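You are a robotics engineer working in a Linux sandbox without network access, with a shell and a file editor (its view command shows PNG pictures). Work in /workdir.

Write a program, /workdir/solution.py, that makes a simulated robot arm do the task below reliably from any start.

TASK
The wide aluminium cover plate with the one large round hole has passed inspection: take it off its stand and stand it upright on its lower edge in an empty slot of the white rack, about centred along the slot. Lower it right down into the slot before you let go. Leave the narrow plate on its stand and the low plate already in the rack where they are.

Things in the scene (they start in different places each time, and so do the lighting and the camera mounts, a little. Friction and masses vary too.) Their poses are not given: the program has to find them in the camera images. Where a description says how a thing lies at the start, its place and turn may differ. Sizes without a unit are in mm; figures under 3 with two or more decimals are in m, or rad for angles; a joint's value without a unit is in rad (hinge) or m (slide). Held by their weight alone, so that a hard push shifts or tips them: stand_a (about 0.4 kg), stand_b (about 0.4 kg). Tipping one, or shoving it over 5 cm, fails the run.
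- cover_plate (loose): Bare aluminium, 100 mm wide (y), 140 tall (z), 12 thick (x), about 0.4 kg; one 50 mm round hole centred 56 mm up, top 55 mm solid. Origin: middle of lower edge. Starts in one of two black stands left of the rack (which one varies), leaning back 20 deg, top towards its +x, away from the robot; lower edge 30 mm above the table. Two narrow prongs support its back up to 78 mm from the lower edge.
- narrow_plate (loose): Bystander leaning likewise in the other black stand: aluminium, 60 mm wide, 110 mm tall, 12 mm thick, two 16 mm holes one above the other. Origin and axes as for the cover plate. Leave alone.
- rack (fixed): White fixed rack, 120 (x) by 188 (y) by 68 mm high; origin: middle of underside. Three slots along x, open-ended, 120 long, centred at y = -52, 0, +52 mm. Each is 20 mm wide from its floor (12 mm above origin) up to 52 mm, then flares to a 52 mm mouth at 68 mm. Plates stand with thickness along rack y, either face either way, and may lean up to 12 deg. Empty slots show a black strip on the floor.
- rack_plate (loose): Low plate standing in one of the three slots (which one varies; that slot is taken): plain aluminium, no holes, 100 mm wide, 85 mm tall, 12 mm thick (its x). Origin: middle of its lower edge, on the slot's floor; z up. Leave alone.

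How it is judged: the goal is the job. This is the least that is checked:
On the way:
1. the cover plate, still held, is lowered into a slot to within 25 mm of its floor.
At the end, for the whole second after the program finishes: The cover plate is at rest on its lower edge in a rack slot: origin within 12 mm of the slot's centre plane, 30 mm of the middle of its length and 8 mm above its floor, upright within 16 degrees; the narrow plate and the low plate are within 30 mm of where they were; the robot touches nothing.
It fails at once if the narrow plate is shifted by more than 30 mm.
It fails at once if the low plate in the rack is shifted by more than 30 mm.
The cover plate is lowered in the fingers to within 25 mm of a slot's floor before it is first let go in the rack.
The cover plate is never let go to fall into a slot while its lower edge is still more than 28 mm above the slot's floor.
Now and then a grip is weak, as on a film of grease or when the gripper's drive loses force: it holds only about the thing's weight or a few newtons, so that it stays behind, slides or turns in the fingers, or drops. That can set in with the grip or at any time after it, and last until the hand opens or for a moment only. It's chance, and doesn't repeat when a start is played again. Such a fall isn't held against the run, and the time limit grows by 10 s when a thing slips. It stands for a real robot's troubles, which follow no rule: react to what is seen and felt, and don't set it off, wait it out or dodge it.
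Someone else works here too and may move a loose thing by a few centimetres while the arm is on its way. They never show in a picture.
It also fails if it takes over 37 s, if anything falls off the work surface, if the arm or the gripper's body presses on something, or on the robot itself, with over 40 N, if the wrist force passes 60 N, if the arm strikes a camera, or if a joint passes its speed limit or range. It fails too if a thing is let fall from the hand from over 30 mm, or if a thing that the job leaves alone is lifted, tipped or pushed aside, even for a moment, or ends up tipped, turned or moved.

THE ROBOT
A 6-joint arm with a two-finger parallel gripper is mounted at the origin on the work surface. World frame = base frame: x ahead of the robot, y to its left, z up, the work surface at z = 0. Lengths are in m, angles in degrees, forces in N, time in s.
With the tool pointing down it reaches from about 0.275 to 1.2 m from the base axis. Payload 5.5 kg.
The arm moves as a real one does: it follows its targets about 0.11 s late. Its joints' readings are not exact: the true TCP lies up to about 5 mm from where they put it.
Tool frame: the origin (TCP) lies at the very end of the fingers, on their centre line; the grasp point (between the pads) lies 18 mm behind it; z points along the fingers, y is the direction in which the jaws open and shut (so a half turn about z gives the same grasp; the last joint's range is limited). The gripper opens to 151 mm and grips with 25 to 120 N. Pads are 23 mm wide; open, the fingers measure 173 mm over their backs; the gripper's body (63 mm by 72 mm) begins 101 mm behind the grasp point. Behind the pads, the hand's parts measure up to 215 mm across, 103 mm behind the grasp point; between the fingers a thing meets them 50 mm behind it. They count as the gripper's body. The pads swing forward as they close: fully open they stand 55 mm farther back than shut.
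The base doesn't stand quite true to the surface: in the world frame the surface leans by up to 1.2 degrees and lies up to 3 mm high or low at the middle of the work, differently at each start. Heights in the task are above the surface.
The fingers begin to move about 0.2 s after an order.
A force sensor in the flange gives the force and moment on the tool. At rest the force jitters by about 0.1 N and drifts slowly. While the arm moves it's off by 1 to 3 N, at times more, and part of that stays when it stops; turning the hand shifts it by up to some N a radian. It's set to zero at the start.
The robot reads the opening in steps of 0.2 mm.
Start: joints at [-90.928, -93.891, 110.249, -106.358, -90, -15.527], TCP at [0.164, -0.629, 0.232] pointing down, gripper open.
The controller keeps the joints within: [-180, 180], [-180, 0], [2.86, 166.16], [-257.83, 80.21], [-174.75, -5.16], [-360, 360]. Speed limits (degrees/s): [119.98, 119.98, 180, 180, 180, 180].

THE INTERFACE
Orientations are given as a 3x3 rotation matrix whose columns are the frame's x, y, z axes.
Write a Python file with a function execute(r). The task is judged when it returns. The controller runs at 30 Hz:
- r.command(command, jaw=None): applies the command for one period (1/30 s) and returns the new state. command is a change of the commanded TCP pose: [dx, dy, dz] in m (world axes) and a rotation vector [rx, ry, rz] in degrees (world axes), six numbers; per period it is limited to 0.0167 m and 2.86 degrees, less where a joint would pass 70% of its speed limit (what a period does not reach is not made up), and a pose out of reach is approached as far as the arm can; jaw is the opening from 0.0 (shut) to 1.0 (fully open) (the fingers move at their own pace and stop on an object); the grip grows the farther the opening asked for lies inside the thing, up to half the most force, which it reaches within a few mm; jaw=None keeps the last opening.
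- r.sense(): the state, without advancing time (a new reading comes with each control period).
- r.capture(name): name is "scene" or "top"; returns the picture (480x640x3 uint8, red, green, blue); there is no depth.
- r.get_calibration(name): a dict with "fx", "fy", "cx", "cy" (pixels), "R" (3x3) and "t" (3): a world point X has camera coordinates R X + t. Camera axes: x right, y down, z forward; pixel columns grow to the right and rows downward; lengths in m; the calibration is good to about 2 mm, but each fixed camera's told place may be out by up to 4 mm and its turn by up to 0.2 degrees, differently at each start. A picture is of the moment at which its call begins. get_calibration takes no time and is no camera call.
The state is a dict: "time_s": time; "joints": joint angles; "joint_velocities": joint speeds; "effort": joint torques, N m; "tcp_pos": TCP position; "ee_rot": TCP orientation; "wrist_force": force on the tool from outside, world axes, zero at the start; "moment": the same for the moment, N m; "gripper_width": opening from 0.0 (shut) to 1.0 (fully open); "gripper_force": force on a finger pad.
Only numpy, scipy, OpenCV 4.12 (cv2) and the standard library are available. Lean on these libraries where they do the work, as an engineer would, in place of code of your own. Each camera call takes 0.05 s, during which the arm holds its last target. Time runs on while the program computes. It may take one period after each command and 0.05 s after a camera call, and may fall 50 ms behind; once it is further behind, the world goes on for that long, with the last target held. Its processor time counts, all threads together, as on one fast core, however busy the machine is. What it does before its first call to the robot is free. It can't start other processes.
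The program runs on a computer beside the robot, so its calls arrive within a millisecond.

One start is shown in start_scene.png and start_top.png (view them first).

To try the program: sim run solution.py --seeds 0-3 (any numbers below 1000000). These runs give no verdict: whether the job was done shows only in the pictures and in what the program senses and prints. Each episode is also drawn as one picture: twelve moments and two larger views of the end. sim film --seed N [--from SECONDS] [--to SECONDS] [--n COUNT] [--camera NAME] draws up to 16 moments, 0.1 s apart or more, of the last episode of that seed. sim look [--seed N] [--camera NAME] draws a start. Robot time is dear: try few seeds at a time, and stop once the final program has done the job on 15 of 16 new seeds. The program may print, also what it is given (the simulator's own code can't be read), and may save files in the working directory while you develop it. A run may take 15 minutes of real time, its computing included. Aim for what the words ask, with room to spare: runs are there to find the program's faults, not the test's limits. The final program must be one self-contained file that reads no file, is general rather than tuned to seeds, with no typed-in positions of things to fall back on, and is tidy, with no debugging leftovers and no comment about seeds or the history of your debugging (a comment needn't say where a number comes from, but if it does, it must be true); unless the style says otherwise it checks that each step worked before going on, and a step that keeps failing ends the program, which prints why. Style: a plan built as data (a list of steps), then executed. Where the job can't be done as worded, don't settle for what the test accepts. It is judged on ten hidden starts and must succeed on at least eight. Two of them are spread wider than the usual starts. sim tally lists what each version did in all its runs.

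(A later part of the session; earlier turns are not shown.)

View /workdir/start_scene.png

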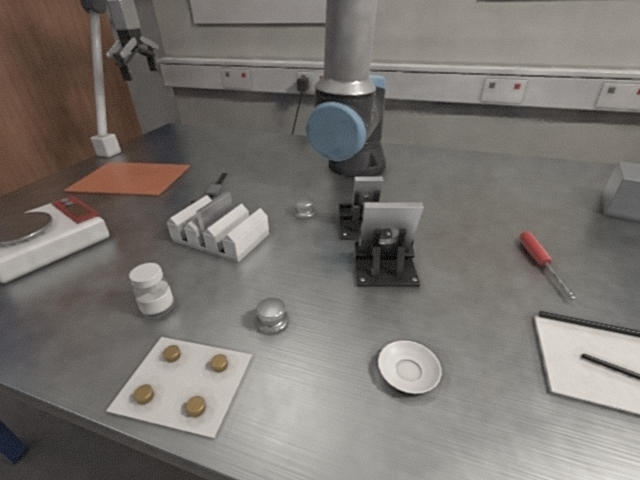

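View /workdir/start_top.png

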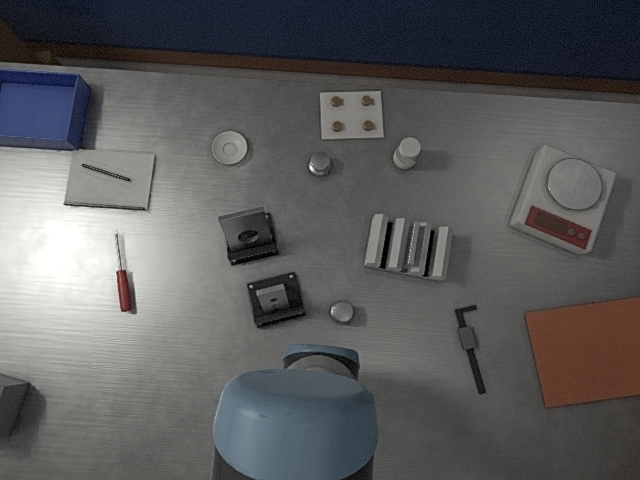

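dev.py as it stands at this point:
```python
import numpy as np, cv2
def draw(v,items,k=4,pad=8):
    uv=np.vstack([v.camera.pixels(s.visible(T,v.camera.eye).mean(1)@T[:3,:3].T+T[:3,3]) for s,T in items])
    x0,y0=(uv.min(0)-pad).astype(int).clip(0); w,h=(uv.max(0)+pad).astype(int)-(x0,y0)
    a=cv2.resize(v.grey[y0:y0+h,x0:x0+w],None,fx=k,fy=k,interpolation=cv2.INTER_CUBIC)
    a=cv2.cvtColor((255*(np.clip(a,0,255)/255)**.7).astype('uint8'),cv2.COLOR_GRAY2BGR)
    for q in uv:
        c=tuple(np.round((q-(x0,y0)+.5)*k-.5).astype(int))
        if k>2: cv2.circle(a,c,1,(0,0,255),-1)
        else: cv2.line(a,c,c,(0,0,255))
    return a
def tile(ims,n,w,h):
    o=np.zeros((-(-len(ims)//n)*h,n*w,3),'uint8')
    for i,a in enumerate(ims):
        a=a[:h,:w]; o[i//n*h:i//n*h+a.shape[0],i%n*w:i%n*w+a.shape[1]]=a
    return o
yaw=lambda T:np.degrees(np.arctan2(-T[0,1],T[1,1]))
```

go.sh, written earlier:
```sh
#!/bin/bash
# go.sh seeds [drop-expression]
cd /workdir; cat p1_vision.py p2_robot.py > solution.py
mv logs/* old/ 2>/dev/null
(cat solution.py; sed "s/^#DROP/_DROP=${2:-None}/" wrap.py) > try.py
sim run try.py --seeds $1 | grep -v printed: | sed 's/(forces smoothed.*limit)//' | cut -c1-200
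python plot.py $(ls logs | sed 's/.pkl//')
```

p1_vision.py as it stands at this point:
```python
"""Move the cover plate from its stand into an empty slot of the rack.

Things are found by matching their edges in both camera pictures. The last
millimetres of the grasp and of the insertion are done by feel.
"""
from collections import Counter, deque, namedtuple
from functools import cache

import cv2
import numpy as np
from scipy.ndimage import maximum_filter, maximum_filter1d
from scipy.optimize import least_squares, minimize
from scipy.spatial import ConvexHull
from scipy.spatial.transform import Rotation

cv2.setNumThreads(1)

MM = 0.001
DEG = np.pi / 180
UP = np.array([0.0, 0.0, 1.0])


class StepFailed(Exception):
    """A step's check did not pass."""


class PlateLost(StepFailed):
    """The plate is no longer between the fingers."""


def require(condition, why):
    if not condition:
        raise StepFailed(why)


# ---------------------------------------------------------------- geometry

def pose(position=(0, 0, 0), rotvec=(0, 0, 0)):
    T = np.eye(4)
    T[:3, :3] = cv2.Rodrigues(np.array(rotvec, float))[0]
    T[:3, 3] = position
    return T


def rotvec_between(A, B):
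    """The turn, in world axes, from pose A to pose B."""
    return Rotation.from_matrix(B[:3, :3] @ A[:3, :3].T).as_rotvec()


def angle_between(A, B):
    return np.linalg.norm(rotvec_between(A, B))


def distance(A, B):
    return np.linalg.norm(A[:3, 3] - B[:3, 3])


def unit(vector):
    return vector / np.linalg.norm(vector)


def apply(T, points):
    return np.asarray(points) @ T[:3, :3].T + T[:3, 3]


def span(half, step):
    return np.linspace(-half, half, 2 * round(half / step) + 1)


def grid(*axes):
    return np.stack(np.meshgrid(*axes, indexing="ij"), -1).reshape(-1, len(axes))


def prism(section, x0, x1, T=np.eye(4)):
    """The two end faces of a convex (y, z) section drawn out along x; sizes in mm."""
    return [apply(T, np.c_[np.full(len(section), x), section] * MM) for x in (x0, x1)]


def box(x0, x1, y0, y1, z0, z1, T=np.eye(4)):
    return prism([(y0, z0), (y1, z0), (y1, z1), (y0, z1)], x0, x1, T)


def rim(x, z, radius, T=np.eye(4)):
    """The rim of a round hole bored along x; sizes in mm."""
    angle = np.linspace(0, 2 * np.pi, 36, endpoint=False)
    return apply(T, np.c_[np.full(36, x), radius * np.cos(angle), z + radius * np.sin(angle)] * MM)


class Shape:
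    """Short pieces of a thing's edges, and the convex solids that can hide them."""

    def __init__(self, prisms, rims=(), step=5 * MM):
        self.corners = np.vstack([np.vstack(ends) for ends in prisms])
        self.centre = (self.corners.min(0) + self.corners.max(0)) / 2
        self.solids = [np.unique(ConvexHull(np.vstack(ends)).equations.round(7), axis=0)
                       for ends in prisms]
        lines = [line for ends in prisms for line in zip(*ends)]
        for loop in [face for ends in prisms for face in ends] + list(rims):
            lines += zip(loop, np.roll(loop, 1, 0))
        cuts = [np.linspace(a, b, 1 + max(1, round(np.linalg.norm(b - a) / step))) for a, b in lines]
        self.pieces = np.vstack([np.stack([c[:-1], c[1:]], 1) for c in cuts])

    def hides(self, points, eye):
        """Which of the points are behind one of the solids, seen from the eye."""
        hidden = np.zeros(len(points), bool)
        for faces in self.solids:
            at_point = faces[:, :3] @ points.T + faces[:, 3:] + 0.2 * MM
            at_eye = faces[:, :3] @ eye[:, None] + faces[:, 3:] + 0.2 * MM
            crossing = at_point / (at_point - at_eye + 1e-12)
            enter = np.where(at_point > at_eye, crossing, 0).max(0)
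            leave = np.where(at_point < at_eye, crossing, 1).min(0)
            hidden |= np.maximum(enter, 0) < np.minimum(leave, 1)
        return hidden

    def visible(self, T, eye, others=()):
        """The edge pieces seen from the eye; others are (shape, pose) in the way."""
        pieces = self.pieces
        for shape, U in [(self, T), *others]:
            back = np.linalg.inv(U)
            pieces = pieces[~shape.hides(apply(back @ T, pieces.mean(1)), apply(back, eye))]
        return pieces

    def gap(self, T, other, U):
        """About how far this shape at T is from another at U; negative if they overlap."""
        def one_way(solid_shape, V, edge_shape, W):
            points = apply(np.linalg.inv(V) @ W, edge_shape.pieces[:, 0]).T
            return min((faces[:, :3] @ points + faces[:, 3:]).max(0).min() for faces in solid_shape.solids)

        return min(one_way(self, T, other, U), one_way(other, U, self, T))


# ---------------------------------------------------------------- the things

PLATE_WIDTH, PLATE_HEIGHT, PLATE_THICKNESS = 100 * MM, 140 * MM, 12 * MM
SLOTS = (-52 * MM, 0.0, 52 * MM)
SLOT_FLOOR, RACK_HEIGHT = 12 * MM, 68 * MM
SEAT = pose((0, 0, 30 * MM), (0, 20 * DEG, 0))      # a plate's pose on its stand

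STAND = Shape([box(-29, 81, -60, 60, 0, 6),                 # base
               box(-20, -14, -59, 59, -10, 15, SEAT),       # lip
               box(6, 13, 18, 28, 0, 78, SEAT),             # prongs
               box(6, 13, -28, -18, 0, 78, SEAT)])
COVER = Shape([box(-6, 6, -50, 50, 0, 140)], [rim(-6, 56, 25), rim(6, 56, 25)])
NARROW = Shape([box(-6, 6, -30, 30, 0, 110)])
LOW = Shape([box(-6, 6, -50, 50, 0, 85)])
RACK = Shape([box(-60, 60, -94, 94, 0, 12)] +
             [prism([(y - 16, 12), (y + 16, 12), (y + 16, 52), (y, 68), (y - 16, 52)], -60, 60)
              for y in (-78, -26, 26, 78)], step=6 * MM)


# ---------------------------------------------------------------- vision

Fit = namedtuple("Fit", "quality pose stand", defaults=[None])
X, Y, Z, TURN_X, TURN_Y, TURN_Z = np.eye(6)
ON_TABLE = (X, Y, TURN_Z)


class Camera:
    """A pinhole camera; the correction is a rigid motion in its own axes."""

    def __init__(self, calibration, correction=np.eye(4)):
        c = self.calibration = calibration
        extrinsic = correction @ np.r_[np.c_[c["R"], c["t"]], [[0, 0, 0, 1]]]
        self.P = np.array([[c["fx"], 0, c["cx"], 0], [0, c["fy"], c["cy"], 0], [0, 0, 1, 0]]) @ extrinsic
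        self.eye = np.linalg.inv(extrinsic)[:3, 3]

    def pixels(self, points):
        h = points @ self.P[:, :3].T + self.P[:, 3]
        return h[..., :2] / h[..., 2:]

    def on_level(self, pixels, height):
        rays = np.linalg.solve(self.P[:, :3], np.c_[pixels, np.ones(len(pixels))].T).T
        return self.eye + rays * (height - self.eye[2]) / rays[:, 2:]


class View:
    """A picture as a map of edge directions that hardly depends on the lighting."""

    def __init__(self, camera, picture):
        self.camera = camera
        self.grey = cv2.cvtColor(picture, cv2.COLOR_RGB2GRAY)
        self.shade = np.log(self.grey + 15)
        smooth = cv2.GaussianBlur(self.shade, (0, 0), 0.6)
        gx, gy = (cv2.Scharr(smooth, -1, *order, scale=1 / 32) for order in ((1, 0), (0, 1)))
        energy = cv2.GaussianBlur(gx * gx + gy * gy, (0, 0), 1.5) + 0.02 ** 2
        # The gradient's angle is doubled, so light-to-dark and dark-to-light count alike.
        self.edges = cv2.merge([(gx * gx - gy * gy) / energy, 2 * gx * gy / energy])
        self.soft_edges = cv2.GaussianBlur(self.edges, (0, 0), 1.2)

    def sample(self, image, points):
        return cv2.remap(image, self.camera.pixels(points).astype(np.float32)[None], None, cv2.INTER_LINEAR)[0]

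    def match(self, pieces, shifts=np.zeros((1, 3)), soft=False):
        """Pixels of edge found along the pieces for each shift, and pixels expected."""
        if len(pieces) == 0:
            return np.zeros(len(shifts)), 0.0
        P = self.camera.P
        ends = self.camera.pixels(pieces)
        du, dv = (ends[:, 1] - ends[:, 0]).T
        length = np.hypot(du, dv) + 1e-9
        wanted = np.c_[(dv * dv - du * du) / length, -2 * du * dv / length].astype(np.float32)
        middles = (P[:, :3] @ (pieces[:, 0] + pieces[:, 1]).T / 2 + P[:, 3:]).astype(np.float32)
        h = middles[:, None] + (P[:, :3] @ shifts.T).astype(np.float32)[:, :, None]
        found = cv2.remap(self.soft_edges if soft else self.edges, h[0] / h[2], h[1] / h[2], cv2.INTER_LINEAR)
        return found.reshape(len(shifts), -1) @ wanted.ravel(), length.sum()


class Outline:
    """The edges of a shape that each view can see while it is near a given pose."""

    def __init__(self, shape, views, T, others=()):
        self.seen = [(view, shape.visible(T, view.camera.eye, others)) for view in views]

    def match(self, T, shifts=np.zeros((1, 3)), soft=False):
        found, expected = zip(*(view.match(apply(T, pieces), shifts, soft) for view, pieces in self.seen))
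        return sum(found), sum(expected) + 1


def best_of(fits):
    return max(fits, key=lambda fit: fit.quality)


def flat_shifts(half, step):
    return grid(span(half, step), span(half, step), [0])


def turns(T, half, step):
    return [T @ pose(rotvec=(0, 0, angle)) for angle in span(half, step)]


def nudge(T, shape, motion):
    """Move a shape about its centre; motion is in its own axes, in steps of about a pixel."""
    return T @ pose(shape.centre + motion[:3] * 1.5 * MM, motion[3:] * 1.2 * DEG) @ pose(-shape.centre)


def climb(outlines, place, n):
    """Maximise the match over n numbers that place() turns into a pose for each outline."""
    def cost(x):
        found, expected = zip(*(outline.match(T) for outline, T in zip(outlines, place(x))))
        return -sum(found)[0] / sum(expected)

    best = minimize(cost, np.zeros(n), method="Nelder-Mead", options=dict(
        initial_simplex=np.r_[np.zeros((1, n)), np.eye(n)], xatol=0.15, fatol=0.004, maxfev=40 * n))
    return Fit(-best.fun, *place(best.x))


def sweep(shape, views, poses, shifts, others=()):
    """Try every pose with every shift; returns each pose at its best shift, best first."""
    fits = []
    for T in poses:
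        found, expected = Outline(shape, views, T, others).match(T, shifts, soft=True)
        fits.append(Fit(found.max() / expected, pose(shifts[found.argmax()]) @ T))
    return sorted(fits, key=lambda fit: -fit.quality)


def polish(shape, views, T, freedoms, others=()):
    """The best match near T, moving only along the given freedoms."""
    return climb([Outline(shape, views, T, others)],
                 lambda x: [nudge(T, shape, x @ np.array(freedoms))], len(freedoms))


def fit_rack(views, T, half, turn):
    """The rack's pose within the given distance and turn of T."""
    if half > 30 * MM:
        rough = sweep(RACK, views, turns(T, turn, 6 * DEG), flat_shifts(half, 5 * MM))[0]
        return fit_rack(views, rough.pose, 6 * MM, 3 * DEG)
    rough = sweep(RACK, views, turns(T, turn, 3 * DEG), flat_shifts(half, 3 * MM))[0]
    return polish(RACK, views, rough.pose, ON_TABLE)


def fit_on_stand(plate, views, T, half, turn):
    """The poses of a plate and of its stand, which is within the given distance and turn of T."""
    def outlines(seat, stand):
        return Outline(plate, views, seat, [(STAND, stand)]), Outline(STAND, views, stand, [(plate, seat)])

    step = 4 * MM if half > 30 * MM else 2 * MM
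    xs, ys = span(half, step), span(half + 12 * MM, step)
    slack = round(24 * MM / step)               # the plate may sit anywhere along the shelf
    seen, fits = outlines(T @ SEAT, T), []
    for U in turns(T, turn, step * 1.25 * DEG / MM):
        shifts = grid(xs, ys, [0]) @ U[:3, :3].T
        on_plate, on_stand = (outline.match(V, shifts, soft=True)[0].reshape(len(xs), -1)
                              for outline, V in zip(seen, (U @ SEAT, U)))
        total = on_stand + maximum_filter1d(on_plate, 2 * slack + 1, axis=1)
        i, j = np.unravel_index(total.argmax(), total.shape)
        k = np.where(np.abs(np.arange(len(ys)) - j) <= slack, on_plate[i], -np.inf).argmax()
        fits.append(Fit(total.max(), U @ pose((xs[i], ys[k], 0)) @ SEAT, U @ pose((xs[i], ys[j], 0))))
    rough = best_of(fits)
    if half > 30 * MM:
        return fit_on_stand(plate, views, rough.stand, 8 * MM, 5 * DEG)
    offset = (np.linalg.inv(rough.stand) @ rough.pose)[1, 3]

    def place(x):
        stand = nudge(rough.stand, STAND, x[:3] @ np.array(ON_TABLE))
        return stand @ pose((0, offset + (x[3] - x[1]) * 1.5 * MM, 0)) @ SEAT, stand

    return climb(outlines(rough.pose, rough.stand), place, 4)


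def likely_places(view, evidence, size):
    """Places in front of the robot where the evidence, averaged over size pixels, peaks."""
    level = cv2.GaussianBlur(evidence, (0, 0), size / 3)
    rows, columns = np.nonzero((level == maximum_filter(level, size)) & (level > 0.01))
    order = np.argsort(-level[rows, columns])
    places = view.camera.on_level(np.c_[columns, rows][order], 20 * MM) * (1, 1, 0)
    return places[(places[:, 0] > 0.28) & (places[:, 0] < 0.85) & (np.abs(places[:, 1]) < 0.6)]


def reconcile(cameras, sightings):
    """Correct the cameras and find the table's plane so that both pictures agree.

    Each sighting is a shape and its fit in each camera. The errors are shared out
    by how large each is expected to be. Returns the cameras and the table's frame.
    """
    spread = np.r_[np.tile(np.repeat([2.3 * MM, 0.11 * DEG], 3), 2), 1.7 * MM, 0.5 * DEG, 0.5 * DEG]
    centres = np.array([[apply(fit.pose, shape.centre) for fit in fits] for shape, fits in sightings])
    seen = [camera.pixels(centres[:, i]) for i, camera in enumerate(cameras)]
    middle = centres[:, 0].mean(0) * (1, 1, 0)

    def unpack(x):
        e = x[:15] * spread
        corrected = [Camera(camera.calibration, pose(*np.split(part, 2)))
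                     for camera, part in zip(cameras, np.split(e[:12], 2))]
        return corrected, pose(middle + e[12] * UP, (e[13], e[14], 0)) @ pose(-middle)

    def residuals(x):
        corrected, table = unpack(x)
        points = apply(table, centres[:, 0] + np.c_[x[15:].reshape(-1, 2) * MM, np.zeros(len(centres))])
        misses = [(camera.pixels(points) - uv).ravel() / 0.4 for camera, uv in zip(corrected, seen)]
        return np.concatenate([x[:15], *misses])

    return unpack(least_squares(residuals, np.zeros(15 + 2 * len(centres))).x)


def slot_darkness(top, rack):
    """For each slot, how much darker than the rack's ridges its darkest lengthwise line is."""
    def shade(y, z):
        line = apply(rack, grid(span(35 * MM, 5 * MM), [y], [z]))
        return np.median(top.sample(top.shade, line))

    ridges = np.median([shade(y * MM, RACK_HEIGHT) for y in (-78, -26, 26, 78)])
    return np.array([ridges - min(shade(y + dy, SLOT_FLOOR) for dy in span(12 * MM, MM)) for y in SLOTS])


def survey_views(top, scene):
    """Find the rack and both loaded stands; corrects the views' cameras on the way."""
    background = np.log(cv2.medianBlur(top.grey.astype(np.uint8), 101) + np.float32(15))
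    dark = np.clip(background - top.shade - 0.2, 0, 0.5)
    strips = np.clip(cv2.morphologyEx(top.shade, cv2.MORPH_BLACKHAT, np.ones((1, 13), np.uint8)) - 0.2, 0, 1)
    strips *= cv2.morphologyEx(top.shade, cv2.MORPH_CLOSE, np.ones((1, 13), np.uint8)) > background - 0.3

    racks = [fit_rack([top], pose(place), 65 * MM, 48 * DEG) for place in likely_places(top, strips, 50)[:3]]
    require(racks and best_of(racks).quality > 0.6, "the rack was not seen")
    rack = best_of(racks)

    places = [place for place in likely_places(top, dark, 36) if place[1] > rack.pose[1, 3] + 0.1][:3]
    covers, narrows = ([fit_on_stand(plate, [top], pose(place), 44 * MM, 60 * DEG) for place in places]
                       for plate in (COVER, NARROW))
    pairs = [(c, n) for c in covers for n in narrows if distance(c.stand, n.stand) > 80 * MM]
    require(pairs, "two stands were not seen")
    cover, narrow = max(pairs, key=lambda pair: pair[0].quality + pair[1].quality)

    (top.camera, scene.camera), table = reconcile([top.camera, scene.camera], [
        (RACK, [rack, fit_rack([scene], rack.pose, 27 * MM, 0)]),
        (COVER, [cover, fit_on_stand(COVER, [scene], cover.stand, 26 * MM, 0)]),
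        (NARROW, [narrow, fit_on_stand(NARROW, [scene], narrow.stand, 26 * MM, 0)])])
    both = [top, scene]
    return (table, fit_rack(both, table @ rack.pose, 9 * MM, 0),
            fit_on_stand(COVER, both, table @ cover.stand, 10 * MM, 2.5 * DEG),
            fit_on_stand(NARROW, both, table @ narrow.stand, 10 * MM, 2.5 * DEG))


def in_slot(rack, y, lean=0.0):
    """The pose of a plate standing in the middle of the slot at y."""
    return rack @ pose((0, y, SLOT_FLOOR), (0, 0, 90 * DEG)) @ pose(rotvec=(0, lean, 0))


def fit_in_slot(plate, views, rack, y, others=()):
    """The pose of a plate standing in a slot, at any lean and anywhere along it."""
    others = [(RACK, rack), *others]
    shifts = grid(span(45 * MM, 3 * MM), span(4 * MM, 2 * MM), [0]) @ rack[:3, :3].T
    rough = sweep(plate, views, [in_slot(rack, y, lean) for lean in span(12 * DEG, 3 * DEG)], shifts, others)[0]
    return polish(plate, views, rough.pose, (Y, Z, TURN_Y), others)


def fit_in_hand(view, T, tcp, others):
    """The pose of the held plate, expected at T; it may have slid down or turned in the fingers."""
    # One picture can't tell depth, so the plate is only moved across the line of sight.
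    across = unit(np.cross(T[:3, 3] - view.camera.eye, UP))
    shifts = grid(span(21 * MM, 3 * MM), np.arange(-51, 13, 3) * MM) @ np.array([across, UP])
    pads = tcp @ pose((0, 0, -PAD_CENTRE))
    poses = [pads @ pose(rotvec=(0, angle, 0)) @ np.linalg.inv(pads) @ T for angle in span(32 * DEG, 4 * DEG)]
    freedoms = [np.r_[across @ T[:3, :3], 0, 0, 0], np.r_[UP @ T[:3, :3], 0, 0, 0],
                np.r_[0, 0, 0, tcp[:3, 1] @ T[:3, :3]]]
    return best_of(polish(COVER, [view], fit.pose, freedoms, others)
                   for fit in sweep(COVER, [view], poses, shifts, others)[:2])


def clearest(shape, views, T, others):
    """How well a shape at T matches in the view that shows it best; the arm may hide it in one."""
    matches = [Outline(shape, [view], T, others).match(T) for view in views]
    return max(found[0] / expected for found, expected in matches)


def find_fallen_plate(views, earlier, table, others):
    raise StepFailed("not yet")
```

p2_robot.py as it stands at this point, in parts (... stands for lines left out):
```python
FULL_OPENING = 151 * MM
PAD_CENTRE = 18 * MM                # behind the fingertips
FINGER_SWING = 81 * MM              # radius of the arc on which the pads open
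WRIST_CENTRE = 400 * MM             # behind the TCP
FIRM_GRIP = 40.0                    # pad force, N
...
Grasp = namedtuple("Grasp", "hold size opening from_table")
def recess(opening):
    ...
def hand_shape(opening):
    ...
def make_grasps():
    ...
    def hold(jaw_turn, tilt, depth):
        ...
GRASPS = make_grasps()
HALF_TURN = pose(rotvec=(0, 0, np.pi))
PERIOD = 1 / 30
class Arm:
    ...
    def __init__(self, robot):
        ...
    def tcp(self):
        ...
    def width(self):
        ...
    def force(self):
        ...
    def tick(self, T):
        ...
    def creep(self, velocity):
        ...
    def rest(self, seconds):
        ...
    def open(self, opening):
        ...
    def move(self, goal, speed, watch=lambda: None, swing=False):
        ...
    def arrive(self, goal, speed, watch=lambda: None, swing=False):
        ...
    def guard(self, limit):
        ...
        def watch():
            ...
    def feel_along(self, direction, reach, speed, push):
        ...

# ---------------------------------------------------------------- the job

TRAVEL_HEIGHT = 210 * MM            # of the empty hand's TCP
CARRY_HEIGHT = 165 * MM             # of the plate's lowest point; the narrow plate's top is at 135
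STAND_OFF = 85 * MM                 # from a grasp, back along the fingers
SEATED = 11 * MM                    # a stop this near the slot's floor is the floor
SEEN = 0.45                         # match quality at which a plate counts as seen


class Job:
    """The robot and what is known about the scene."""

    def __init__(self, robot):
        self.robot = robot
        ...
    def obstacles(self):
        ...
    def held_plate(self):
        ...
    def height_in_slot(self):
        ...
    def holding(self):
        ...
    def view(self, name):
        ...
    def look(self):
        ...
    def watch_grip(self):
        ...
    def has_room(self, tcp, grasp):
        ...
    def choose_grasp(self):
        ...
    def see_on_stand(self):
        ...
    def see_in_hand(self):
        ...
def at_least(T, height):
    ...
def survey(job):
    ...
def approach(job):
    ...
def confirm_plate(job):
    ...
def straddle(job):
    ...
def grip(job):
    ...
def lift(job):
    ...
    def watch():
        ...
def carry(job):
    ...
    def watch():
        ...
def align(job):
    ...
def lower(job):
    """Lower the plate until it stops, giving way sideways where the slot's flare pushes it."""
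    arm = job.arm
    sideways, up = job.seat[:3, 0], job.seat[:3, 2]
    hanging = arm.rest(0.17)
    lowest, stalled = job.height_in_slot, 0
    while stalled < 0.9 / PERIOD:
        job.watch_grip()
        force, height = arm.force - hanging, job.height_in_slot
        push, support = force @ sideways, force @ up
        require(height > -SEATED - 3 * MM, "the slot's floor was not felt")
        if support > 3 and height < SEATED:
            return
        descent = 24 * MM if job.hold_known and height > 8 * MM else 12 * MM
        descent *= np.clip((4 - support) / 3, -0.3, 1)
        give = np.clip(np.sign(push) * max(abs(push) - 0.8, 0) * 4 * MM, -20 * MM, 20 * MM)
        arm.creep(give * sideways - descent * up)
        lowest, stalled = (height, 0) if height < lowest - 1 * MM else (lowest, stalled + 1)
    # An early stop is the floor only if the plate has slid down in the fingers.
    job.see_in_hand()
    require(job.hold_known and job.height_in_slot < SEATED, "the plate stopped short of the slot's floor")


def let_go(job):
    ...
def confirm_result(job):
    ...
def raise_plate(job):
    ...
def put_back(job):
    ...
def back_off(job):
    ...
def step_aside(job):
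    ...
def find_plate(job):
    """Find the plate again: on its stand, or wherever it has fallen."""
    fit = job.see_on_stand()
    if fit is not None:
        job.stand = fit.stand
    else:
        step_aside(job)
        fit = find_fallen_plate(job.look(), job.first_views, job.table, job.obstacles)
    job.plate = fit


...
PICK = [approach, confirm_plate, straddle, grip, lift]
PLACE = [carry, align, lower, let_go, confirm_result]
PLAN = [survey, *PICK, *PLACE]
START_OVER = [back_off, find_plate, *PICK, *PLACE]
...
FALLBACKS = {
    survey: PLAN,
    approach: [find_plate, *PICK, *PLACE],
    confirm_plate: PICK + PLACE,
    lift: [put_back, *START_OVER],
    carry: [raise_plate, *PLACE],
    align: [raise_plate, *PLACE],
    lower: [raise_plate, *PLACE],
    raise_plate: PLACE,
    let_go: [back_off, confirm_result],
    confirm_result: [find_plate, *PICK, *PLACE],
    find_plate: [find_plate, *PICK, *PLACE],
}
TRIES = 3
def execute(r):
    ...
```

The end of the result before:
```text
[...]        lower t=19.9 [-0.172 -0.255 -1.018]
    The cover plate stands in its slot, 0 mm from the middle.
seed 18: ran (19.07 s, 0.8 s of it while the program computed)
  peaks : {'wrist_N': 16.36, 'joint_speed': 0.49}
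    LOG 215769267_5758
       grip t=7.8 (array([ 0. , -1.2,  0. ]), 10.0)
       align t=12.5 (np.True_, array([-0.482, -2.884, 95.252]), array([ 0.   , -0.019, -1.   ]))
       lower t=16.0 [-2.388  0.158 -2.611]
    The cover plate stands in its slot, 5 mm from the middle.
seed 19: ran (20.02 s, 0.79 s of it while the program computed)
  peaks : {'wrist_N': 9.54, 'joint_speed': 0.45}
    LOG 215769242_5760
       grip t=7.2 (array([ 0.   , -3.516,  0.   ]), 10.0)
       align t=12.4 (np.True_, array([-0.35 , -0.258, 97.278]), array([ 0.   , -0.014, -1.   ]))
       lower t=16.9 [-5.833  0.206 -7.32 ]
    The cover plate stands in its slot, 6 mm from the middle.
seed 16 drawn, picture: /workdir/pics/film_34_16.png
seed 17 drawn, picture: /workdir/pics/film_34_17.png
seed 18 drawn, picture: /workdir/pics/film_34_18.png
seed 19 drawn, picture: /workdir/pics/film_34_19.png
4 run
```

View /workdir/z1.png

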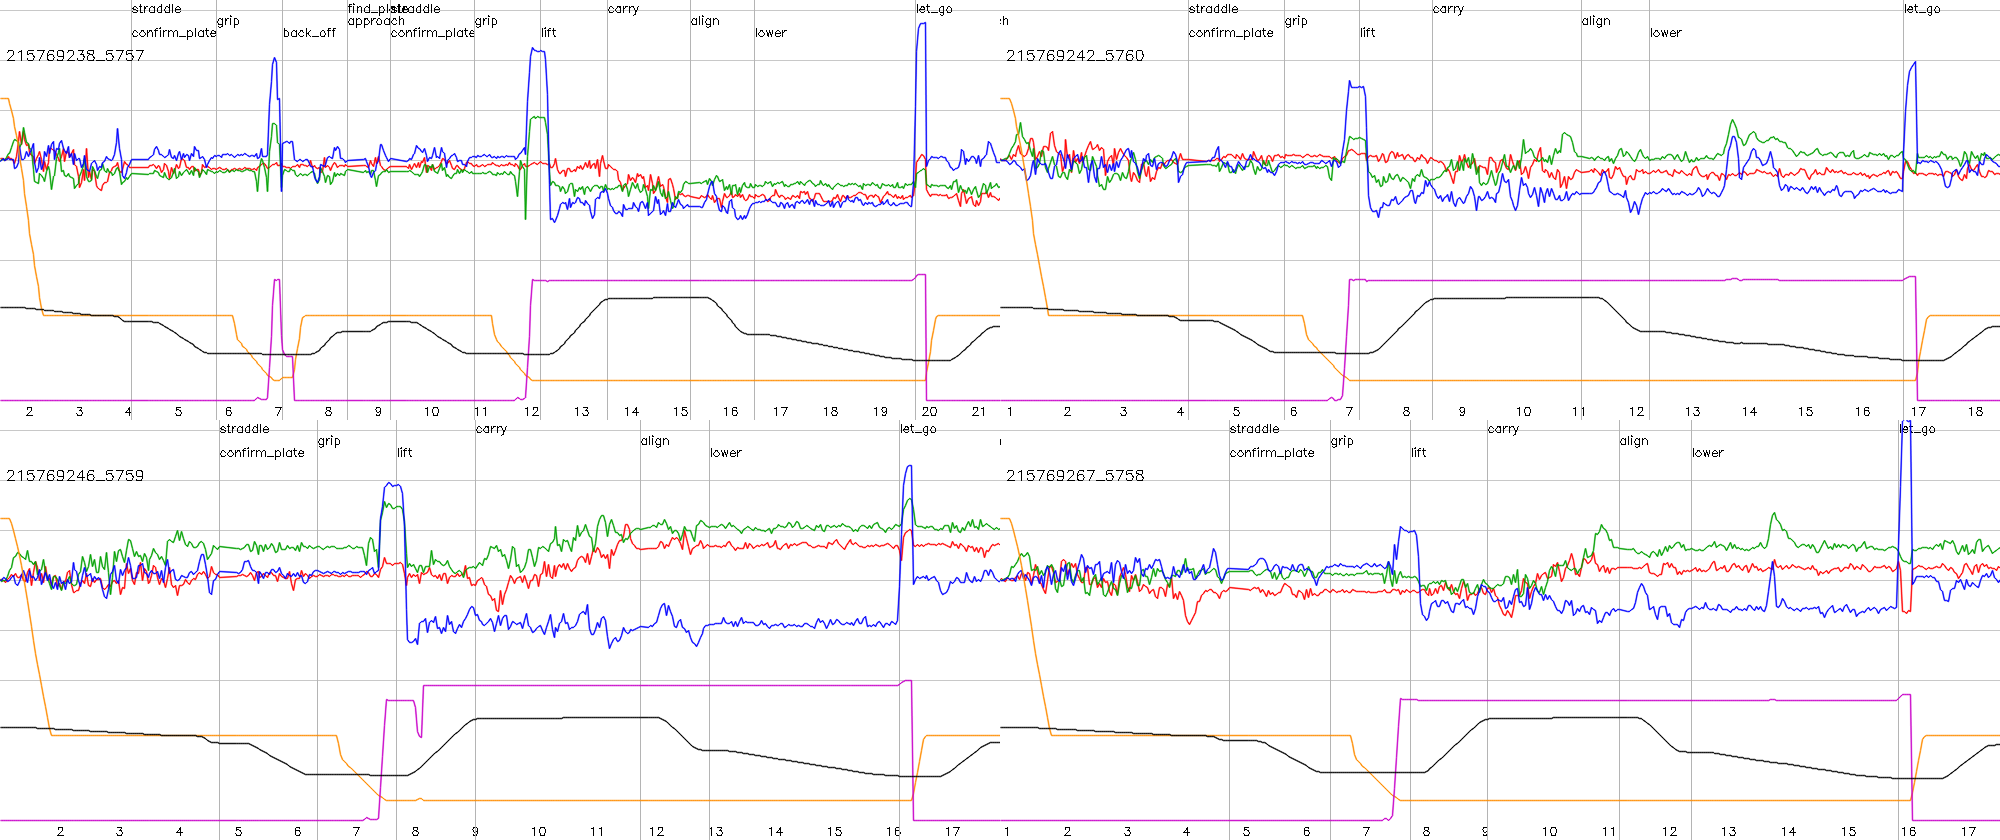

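```bash
cd /workdir; ./go.sh 20-29 "('carry',_o.urandom(1)[0]\/255*2.2,0.3,0.11)" | grep -v -e drawn -e peaks -e 'not yet' -e 'find_plate t'; mkdir -p drops; cp logs/* drops/; cat > t3.py <<'E'
import pickle,glob,cv2,numpy as np,sys
from dev import tile
ims=[]
for f in sorted(glob.glob(sys.argv[1]+'/*')):
    L=pickle.load(open(f,'rb'))
    a=[im for s,n,im in L['img'] if n=='top'][-1]; b=[im for s,n,im in L['img'] if n=='scene'][-1]
    ims+=[a[90:390,60:560,::-1].copy(),b[110:410,70:570,::-1]]; cv2.putText(ims[-2],f[-9:-4],(5,20),0,.6,(0,255,255))
cv2.imwrite('z1.png',tile(ims,4,500,300))
E
python t3.py drops
```

View /workdir/z1.png

```text
seed 20: ran (19.46 s, 1.23 s of it while the program computed)
    LOG 215828031_11569
       grip t=8.0 (array([ 0.   , -3.516,  0.   ]), 10.0)
    DROP INJECTED ('carry', 1.9411764705882355, 0.3, 0.11)
    12.0 s, carry: the plate slipped out of the fingers
    Giving up: find_plate failed 3 times.
seed 21: ran (16.74 s, 1.04 s of it while the program computed)
    LOG 215828132_11570
       grip t=6.7 (array([-0.   , -4.069,  0.   ]), 10.0)
    DROP INJECTED ('carry', 0.12941176470588237, 0.3, 0.11)
    8.8 s, carry: the plate slipped out of the fingers
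    Giving up: find_plate failed 3 times.
seed 22: ran (18.99 s, 0.99 s of it while the program computed)
    LOG 215828106_11572
       grip t=7.8 (array([ 0.   , -4.069,  0.   ]), 10.0)
    DROP INJECTED ('carry', 1.7686274509803923, 0.3, 0.11)
    11.5 s, carry: the plate slipped out of the fingers
    Giving up: find_plate failed 3 times.
seed 23: ran (17.75 s, 0.78 s of it while the program computed)
    LOG 215828202_11571
       grip t=7.0 (array([-0.   , -3.073,  0.   ]), 10.0)
       align t=11.6 (np.True_, array([-2.485, -1.429, 92.516]), array([ 0.   , -0.001, -1.   ]))
       lower t=14.7 [0.153 0.28  0.986]
    The cover plate stands in its slot, 2 mm from the middle.
seed 24: ran (18.77 s, 1.13 s of it while the program computed)
    LOG 215853769_15264
       grip t=7.6 (array([-0.  , -6.06, -0.  ]), 10.0)
    DROP INJECTED ('carry', 1.6219607843137258, 0.3, 0.11)
       align t=11.2 (False, array([ 0., -0., 92.]), array([ 0., -0., -1.]))
    11.2 s, align: the plate slipped out of the fingers
    Giving up: find_plate failed 3 times.
seed 25: ran (17.31 s, 1.04 s of it while the program computed)
    LOG 215857541_16446
       grip t=6.8 (array([ 0.   , -3.516,  0.   ]), 10.0)
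    DROP INJECTED ('carry', 1.0698039215686275, 0.3, 0.11)
       align t=10.0 (np.False_, array([ 0., -0., 92.]), array([ 0., -0., -1.]))
    10.0 s, align: the plate slipped out of the fingers
    Giving up: find_plate failed 3 times.
seed 26: ran (18.03 s, 1.17 s of it while the program computed)
    LOG 215860520_16988
       grip t=7.1 (array([ 0., -0., -0.]), 10.0)
    DROP INJECTED ('carry', 1.2337254901960786, 0.3, 0.11)
       align t=10.4 (False, array([ 0., -0., 92.]), array([ 0., -0., -1.]))
    10.4 s, align: the plate slipped out of the fingers
    Giving up: find_plate failed 3 times.
seed 27: ran (18.02 s, 1.08 s of it while the program computed)
    LOG 215863704_17530
       grip t=7.6 (array([0., 0., 0.]), 10.0)
    DROP INJECTED ('carry', 0.327843137254902, 0.3, 0.11)
    9.8 s, carry: the plate slipped out of the fingers
    Giving up: find_plate failed 3 times.
seed 28: ran (23.15 s, 1.32 s of it while the program computed)
    LOG 215888097_22787
       grip t=7.3 (array([ 0.   , -3.516,  0.   ]), 11.5)
    7.3 s, grip: the grip is weak
       grip t=12.4 (array([ 0.   , -3.516,  0.   ]), 10.0)
    DROP INJECTED ('carry', 1.2250980392156865, 0.3, 0.11)
       align t=15.6 (np.False_, array([ 0., -0., 92.]), array([ 0., -0., -1.]))
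    15.6 s, align: the plate slipped out of the fingers
    Giving up: find_plate failed 3 times.
seed 29: ran (17.88 s, 1.12 s of it while the program computed)
    LOG 215888340_22879
       grip t=7.5 (array([0., 0., 0.]), 10.0)
    DROP INJECTED ('carry', 0.655686274509804, 0.3, 0.11)
    10.1 s, carry: the plate slipped out of the fingers
    Giving up: find_plate failed 3 times.
10 run
```

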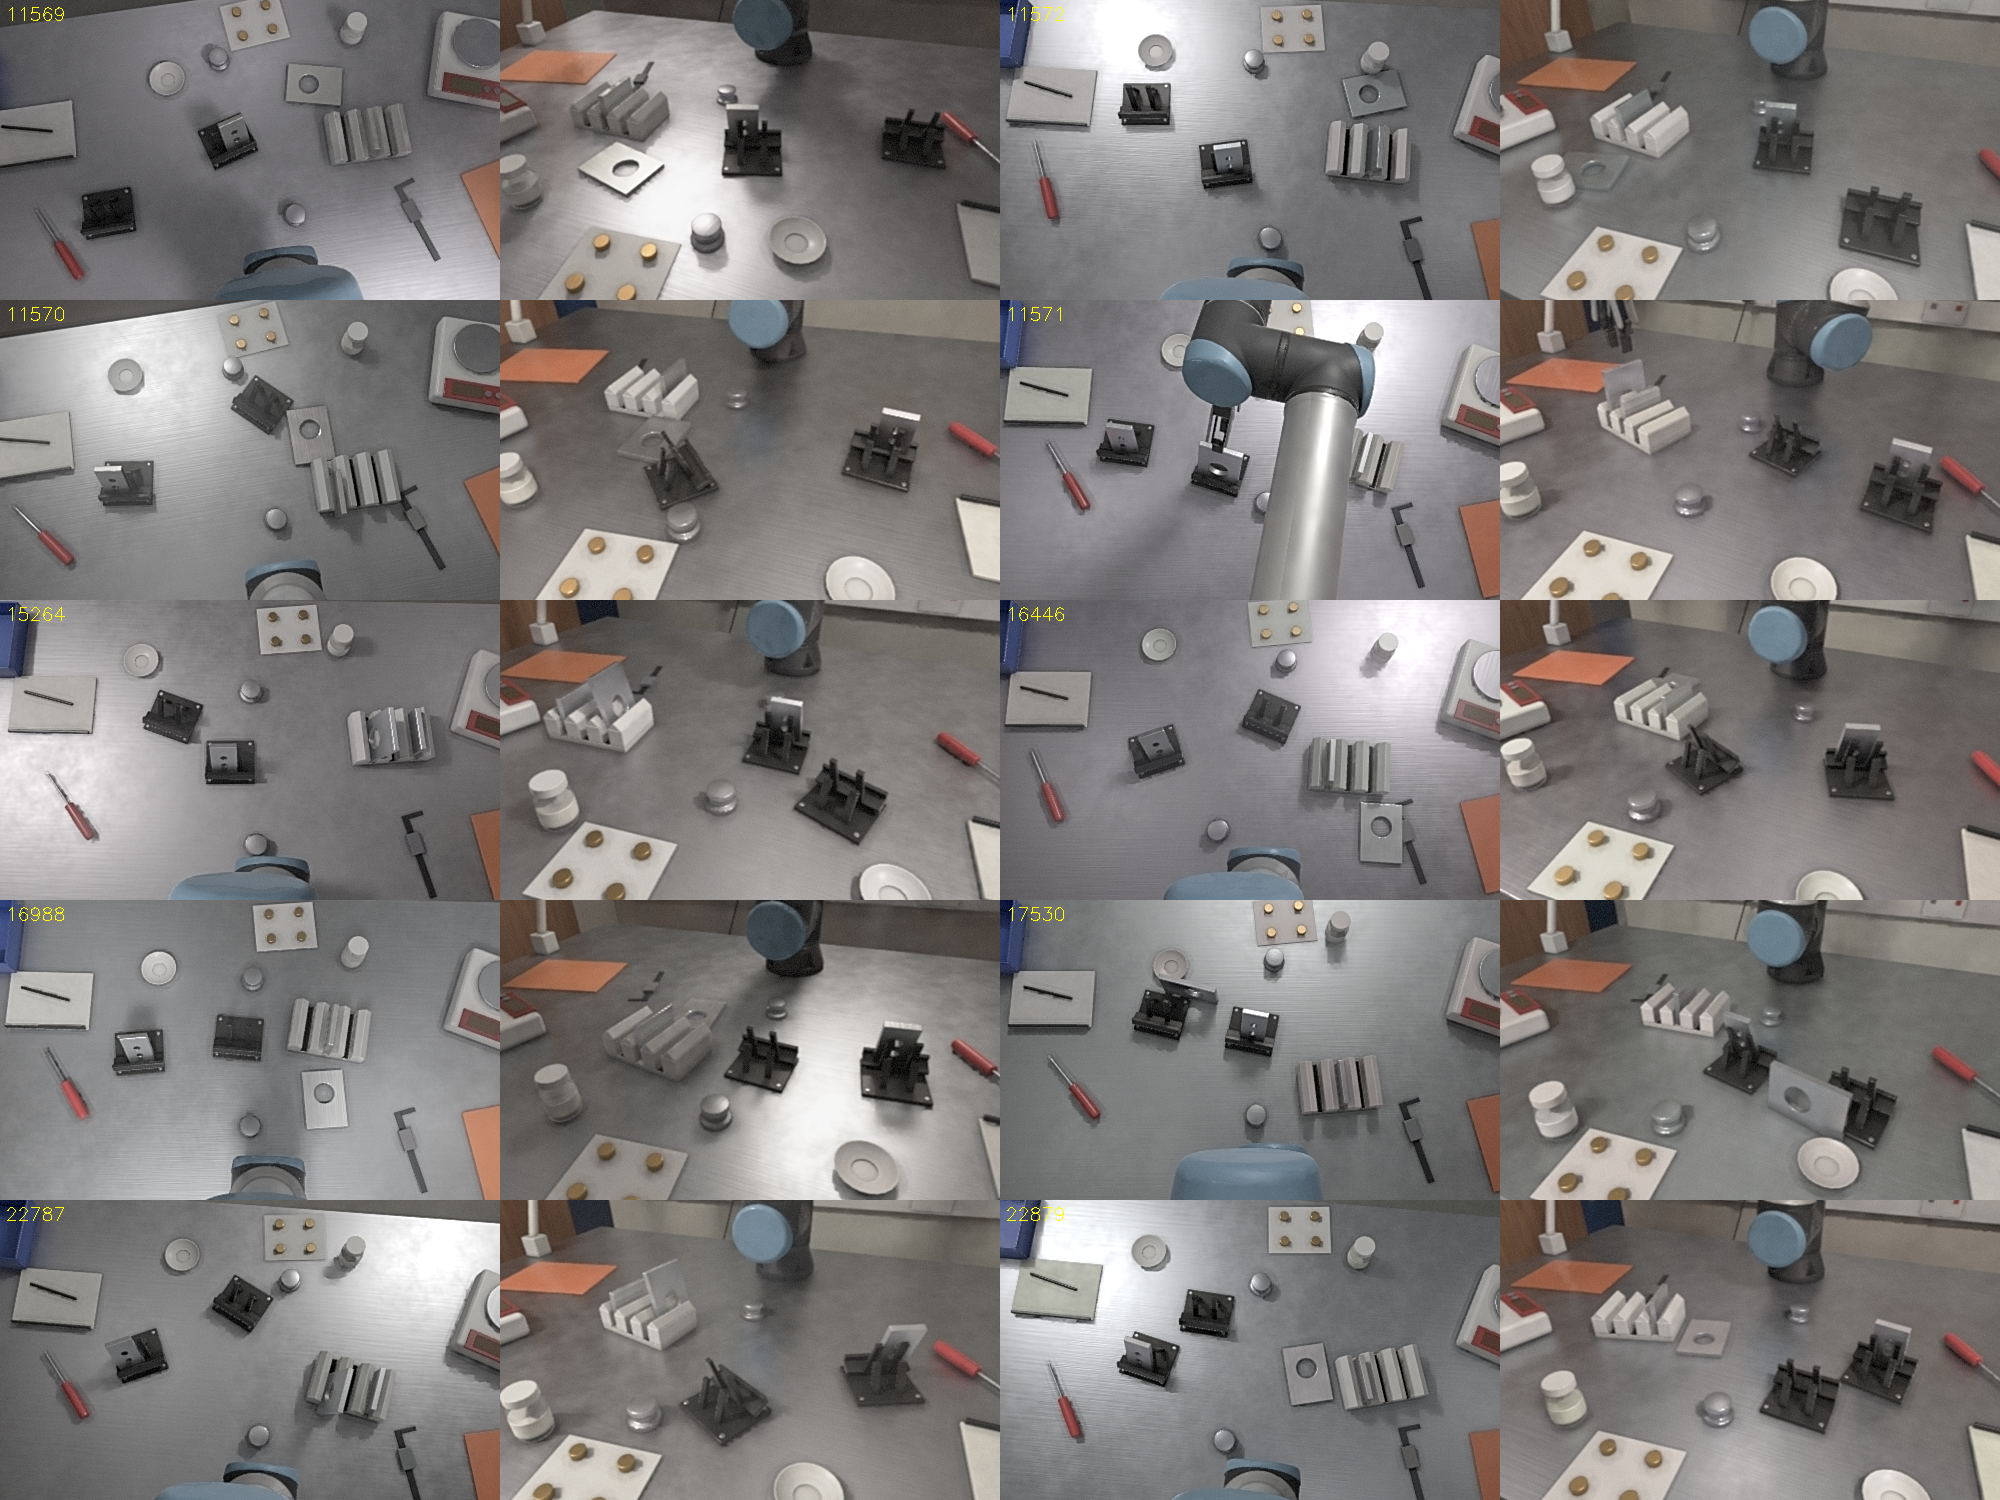

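```bash
cd /workdir; python - <<'E'
s=open('p1_vision.py').read()
a=s.index('def find_fallen_plate')
s=s[:a]+'''def resting(table, place, heading, tilt, roll):
    """The cover plate's pose over a place, with an edge on the table and tilted up from flat."""
    T = (pose(rotvec=(0, 0, heading)) @ pose(rotvec=(0, 90 * DEG - tilt, 0))
         @ pose(rotvec=(roll, 0, 0)) @ pose(-COVER.centre))
    return table @ pose(place - UP * apply(T, COVER.corners)[:, 2].min()) @ T


def find_fallen_plate(views, earlier, table, rack, others):
    """Search for the cover plate in a slot, flat on the table, or propped up on an edge."""
    for view, before in zip(views, earlier):
        view.soft_edges = view.soft_edges - before.soft_edges       # only new edges count
    top = views[0]
    change = np.abs(cv2.GaussianBlur(top.shade - earlier[0].shade, (0, 0), 1))
    places = likely_places(top, np.clip(change - 0.04, 0, 0.1), 45, reach=0.2)[:3]
    headings = np.arange(0, 360, 8) * DEG

    def in_slots():
        for y in SLOTS:
            yield fit_in_slot(COVER, views, rack, y, others)

    def flat():
        for place in places:
            poses = [resting(table, place, heading, 0, 0) for heading in headings]
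            for rough in sweep(COVER, [top], poses, flat_shifts(60 * MM, 4 * MM))[:2]:
                yield polish(COVER, views, rough.pose, (Y, Z, TURN_X), others)

    def propped():
        for place in places[:2]:
            poses = [resting(table, place, heading, tilt * DEG, roll * DEG) for heading in headings[::2]
                     for tilt in (15, 35, 55, 72, 88) for roll in (0, 90, 180, 270)]
            for rough in sweep(COVER, views, poses, flat_shifts(48 * MM, 6 * MM))[:8]:
                yield polish(COVER, views, rough.pose, np.eye(6), others)

    fits = []
    for search in (in_slots, flat, propped):
        fits += search()
        print(search.__name__, np.array([f.quality for f in fits]))
        if best_of(fits).quality > 0.7:
            break
    best = best_of(fits)
    free = polish(COVER, views, best.pose, np.eye(6), others)
    best = free if free.quality > best.quality + 0.1 else best
    require(best.quality > SEEN, "the plate was not found")
    return best
'''
s=s.replace('def likely_places(view, evidence, size):','def likely_places(view, evidence, size, reach=0.28):').replace("places[:, 0] > 0.28","places[:, 0] > reach")
s=s.replace("ON_TABLE = (X, Y, TURN_Z)\n","ON_TABLE = (X, Y, TURN_Z)\nSEEN = 0.45                         # match quality at which a plate counts as seen\n")
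open('p1_vision.py','w').write(s)
s=open('p2_robot.py').read()
s=s.replace("SEEN = 0.45                         # match quality at which a plate counts as seen\n","")
s=s.replace("job.table, job.obstacles)","job.table, job.rack, job.obstacles)")
s=s.replace("height > -SEATED - 3 * MM","height > -20 * MM")
open('p2_robot.py','w').write(s)
E
cat > t4.py <<'E'
import pickle,glob,time,sys
exec(open('p1_vision.py').read()+open('p2_robot.py').read()); from dev import *
np.set_printoptions(precision=2,suppress=True,linewidth=220)
class Fake:
    def __init__(s,L): s.L=L; s.set(L['img'][:4]); s.st=L['img'][0][0]
    def set(s,I): s.q={n:[im for _,m,im in I if m==n][-2:] for n in ('top','scene')}
    def sense(s): return s.st
    def get_calibration(s,n): return s.L[n]
    def capture(s,n): s.q[n].reverse(); return s.q[n][0]
ims=[]
for f in sorted(glob.glob(sys.argv[1]+'/*')):
    L=pickle.load(open(f,'rb'))
    I=[x for x in L['img'][4:] if x[0]['tcp_pos'][1]<-.6]
    if not I: continue
    r=Fake(L); job=Job(r); survey(job); r.set(I[:4]); V=job.look(); t=time.process_time()
    try:
        job.plate=find_fallen_plate(V,job.first_views,job.table,job.rack,job.obstacles); t1=time.process_time()
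        print(f[-9:],'%.1fs q=%.2f'%(t1-t,job.plate.quality),job.plate.pose[:3,3],job.plate.pose[:3,2])
        ims+=[draw(v,[(COVER,job.plate.pose)],3,25) for v in V]
        job.choose_grasp(); print('    grasp',job.grasp.size,job.grasp.opening,job.grasp.from_table,job.grasp.hold[:3,2],job.grasp.hold[:3,3],'%.2fs'%(time.process_time()-t1))
    except StepFailed as e: print(f[-9:],'FAIL',e,time.process_time()-t)
cv2.imwrite('z1.png',tile(ims,6,330,330))
E
OMP_NUM_THREADS=1 python t4.py drops
```

View /workdir/z1.png

```text
in_slots [0.04 0.3  0.42]
flat [0.04 0.3  0.42 0.5  0.49 1.48 1.48]
11569.pkl 0.5s q=1.48 [ 0.68 -0.11  0.01] [-0.23 -0.97  0.01]
11569.pkl FAIL there is no room to grasp the plate where it lies 0.5413523709999999
in_slots [0.33 0.22 0.16]
flat [0.33 0.22 0.16 0.56 0.53 0.9  0.9  0.36 0.27]
11572.pkl 0.7s q=0.90 [ 0.67 -0.19  0.01] [ 0.26 -0.97  0.01]
    grasp 0.1 0.12 True [ 0.77 -0.   -0.64] [ 0.01 -0.    0.1 ] 0.01s
in_slots [0.18 0.24 0.41]
flat [0.18 0.24 0.41 0.23 0.12 0.19 0.26]
propped [0.18 0.24 0.41 0.23 0.12 0.19 0.26 0.37 0.41 0.43 0.17 0.34 0.16 0.18 0.28 0.63 0.33 0.52 0.36 0.38 0.4  0.28 0.24]
11570.pkl 3.2s q=0.63 [ 0.38 -0.15  0.13] [ 0.05 -0.3  -0.95]
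11570.pkl FAIL there is no room to grasp the plate where it lies 3.2251540620000005
in_slots [0.23 0.56 0.94]
15264.pkl 0.2s q=0.94 [ 0.55 -0.24  0.01] [ 0.01 -0.19  0.98]
    grasp 0.012 0.042 False [ 0. -0. -1.] [ 0.   -0.    0.09] 0.02s
in_slots [0.06 0.19 0.31]
flat [0.06 0.19 0.31 0.21 0.18 1.54 1.51]
16446.pkl 0.3s q=1.54 [ 0.37 -0.3   0.01] [-1.    0.06  0.01]
16446.pkl FAIL there is no room to grasp the plate where it lies 0.3536192259999993
in_slots [0.2  0.32 0.35]
flat [ 0.2   0.32  0.35 -0.    0.03  1.58  1.24]
16988.pkl 0.4s q=1.58 [ 0.47 -0.14  0.01] [-1.   -0.09 -0.  ]
16988.pkl FAIL there is no room to grasp the plate where it lies 0.43358023600000095
in_slots [0.15 0.51 0.42]
flat [0.15 0.51 0.42 0.35 0.35 0.11 0.1 ]
propped [0.15 0.51 0.42 0.35 0.35 0.11 0.1  0.55 0.45 0.14 0.32 0.36 0.38 0.1  0.35 0.18 0.2  0.13 0.01 0.06 0.01 0.16 0.02]
17530.pkl 2.2s q=0.55 [0.57 0.13 0.04] [ 0.18  0.98 -0.05]
17530.pkl FAIL there is no room to grasp the plate where it lies 2.1963077349999995
in_slots [0.48 1.   0.88]
22787.pkl 0.2s q=1.00 [ 0.43 -0.19  0.01] [0.03 0.15 0.99]
    grasp 0.012 0.042 False [ 0. -0. -1.] [ 0.   -0.    0.09] 0.01s
in_slots [0.22 0.07 0.29]
flat [0.22 0.07 0.29 1.58 1.3  0.54 0.57]
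22879.pkl 0.3s q=1.58 [ 0.55 -0.08  0.01] [-0.97 -0.24  0.01]
22879.pkl FAIL there is no room to grasp the plate where it lies 0.344534031000002
```

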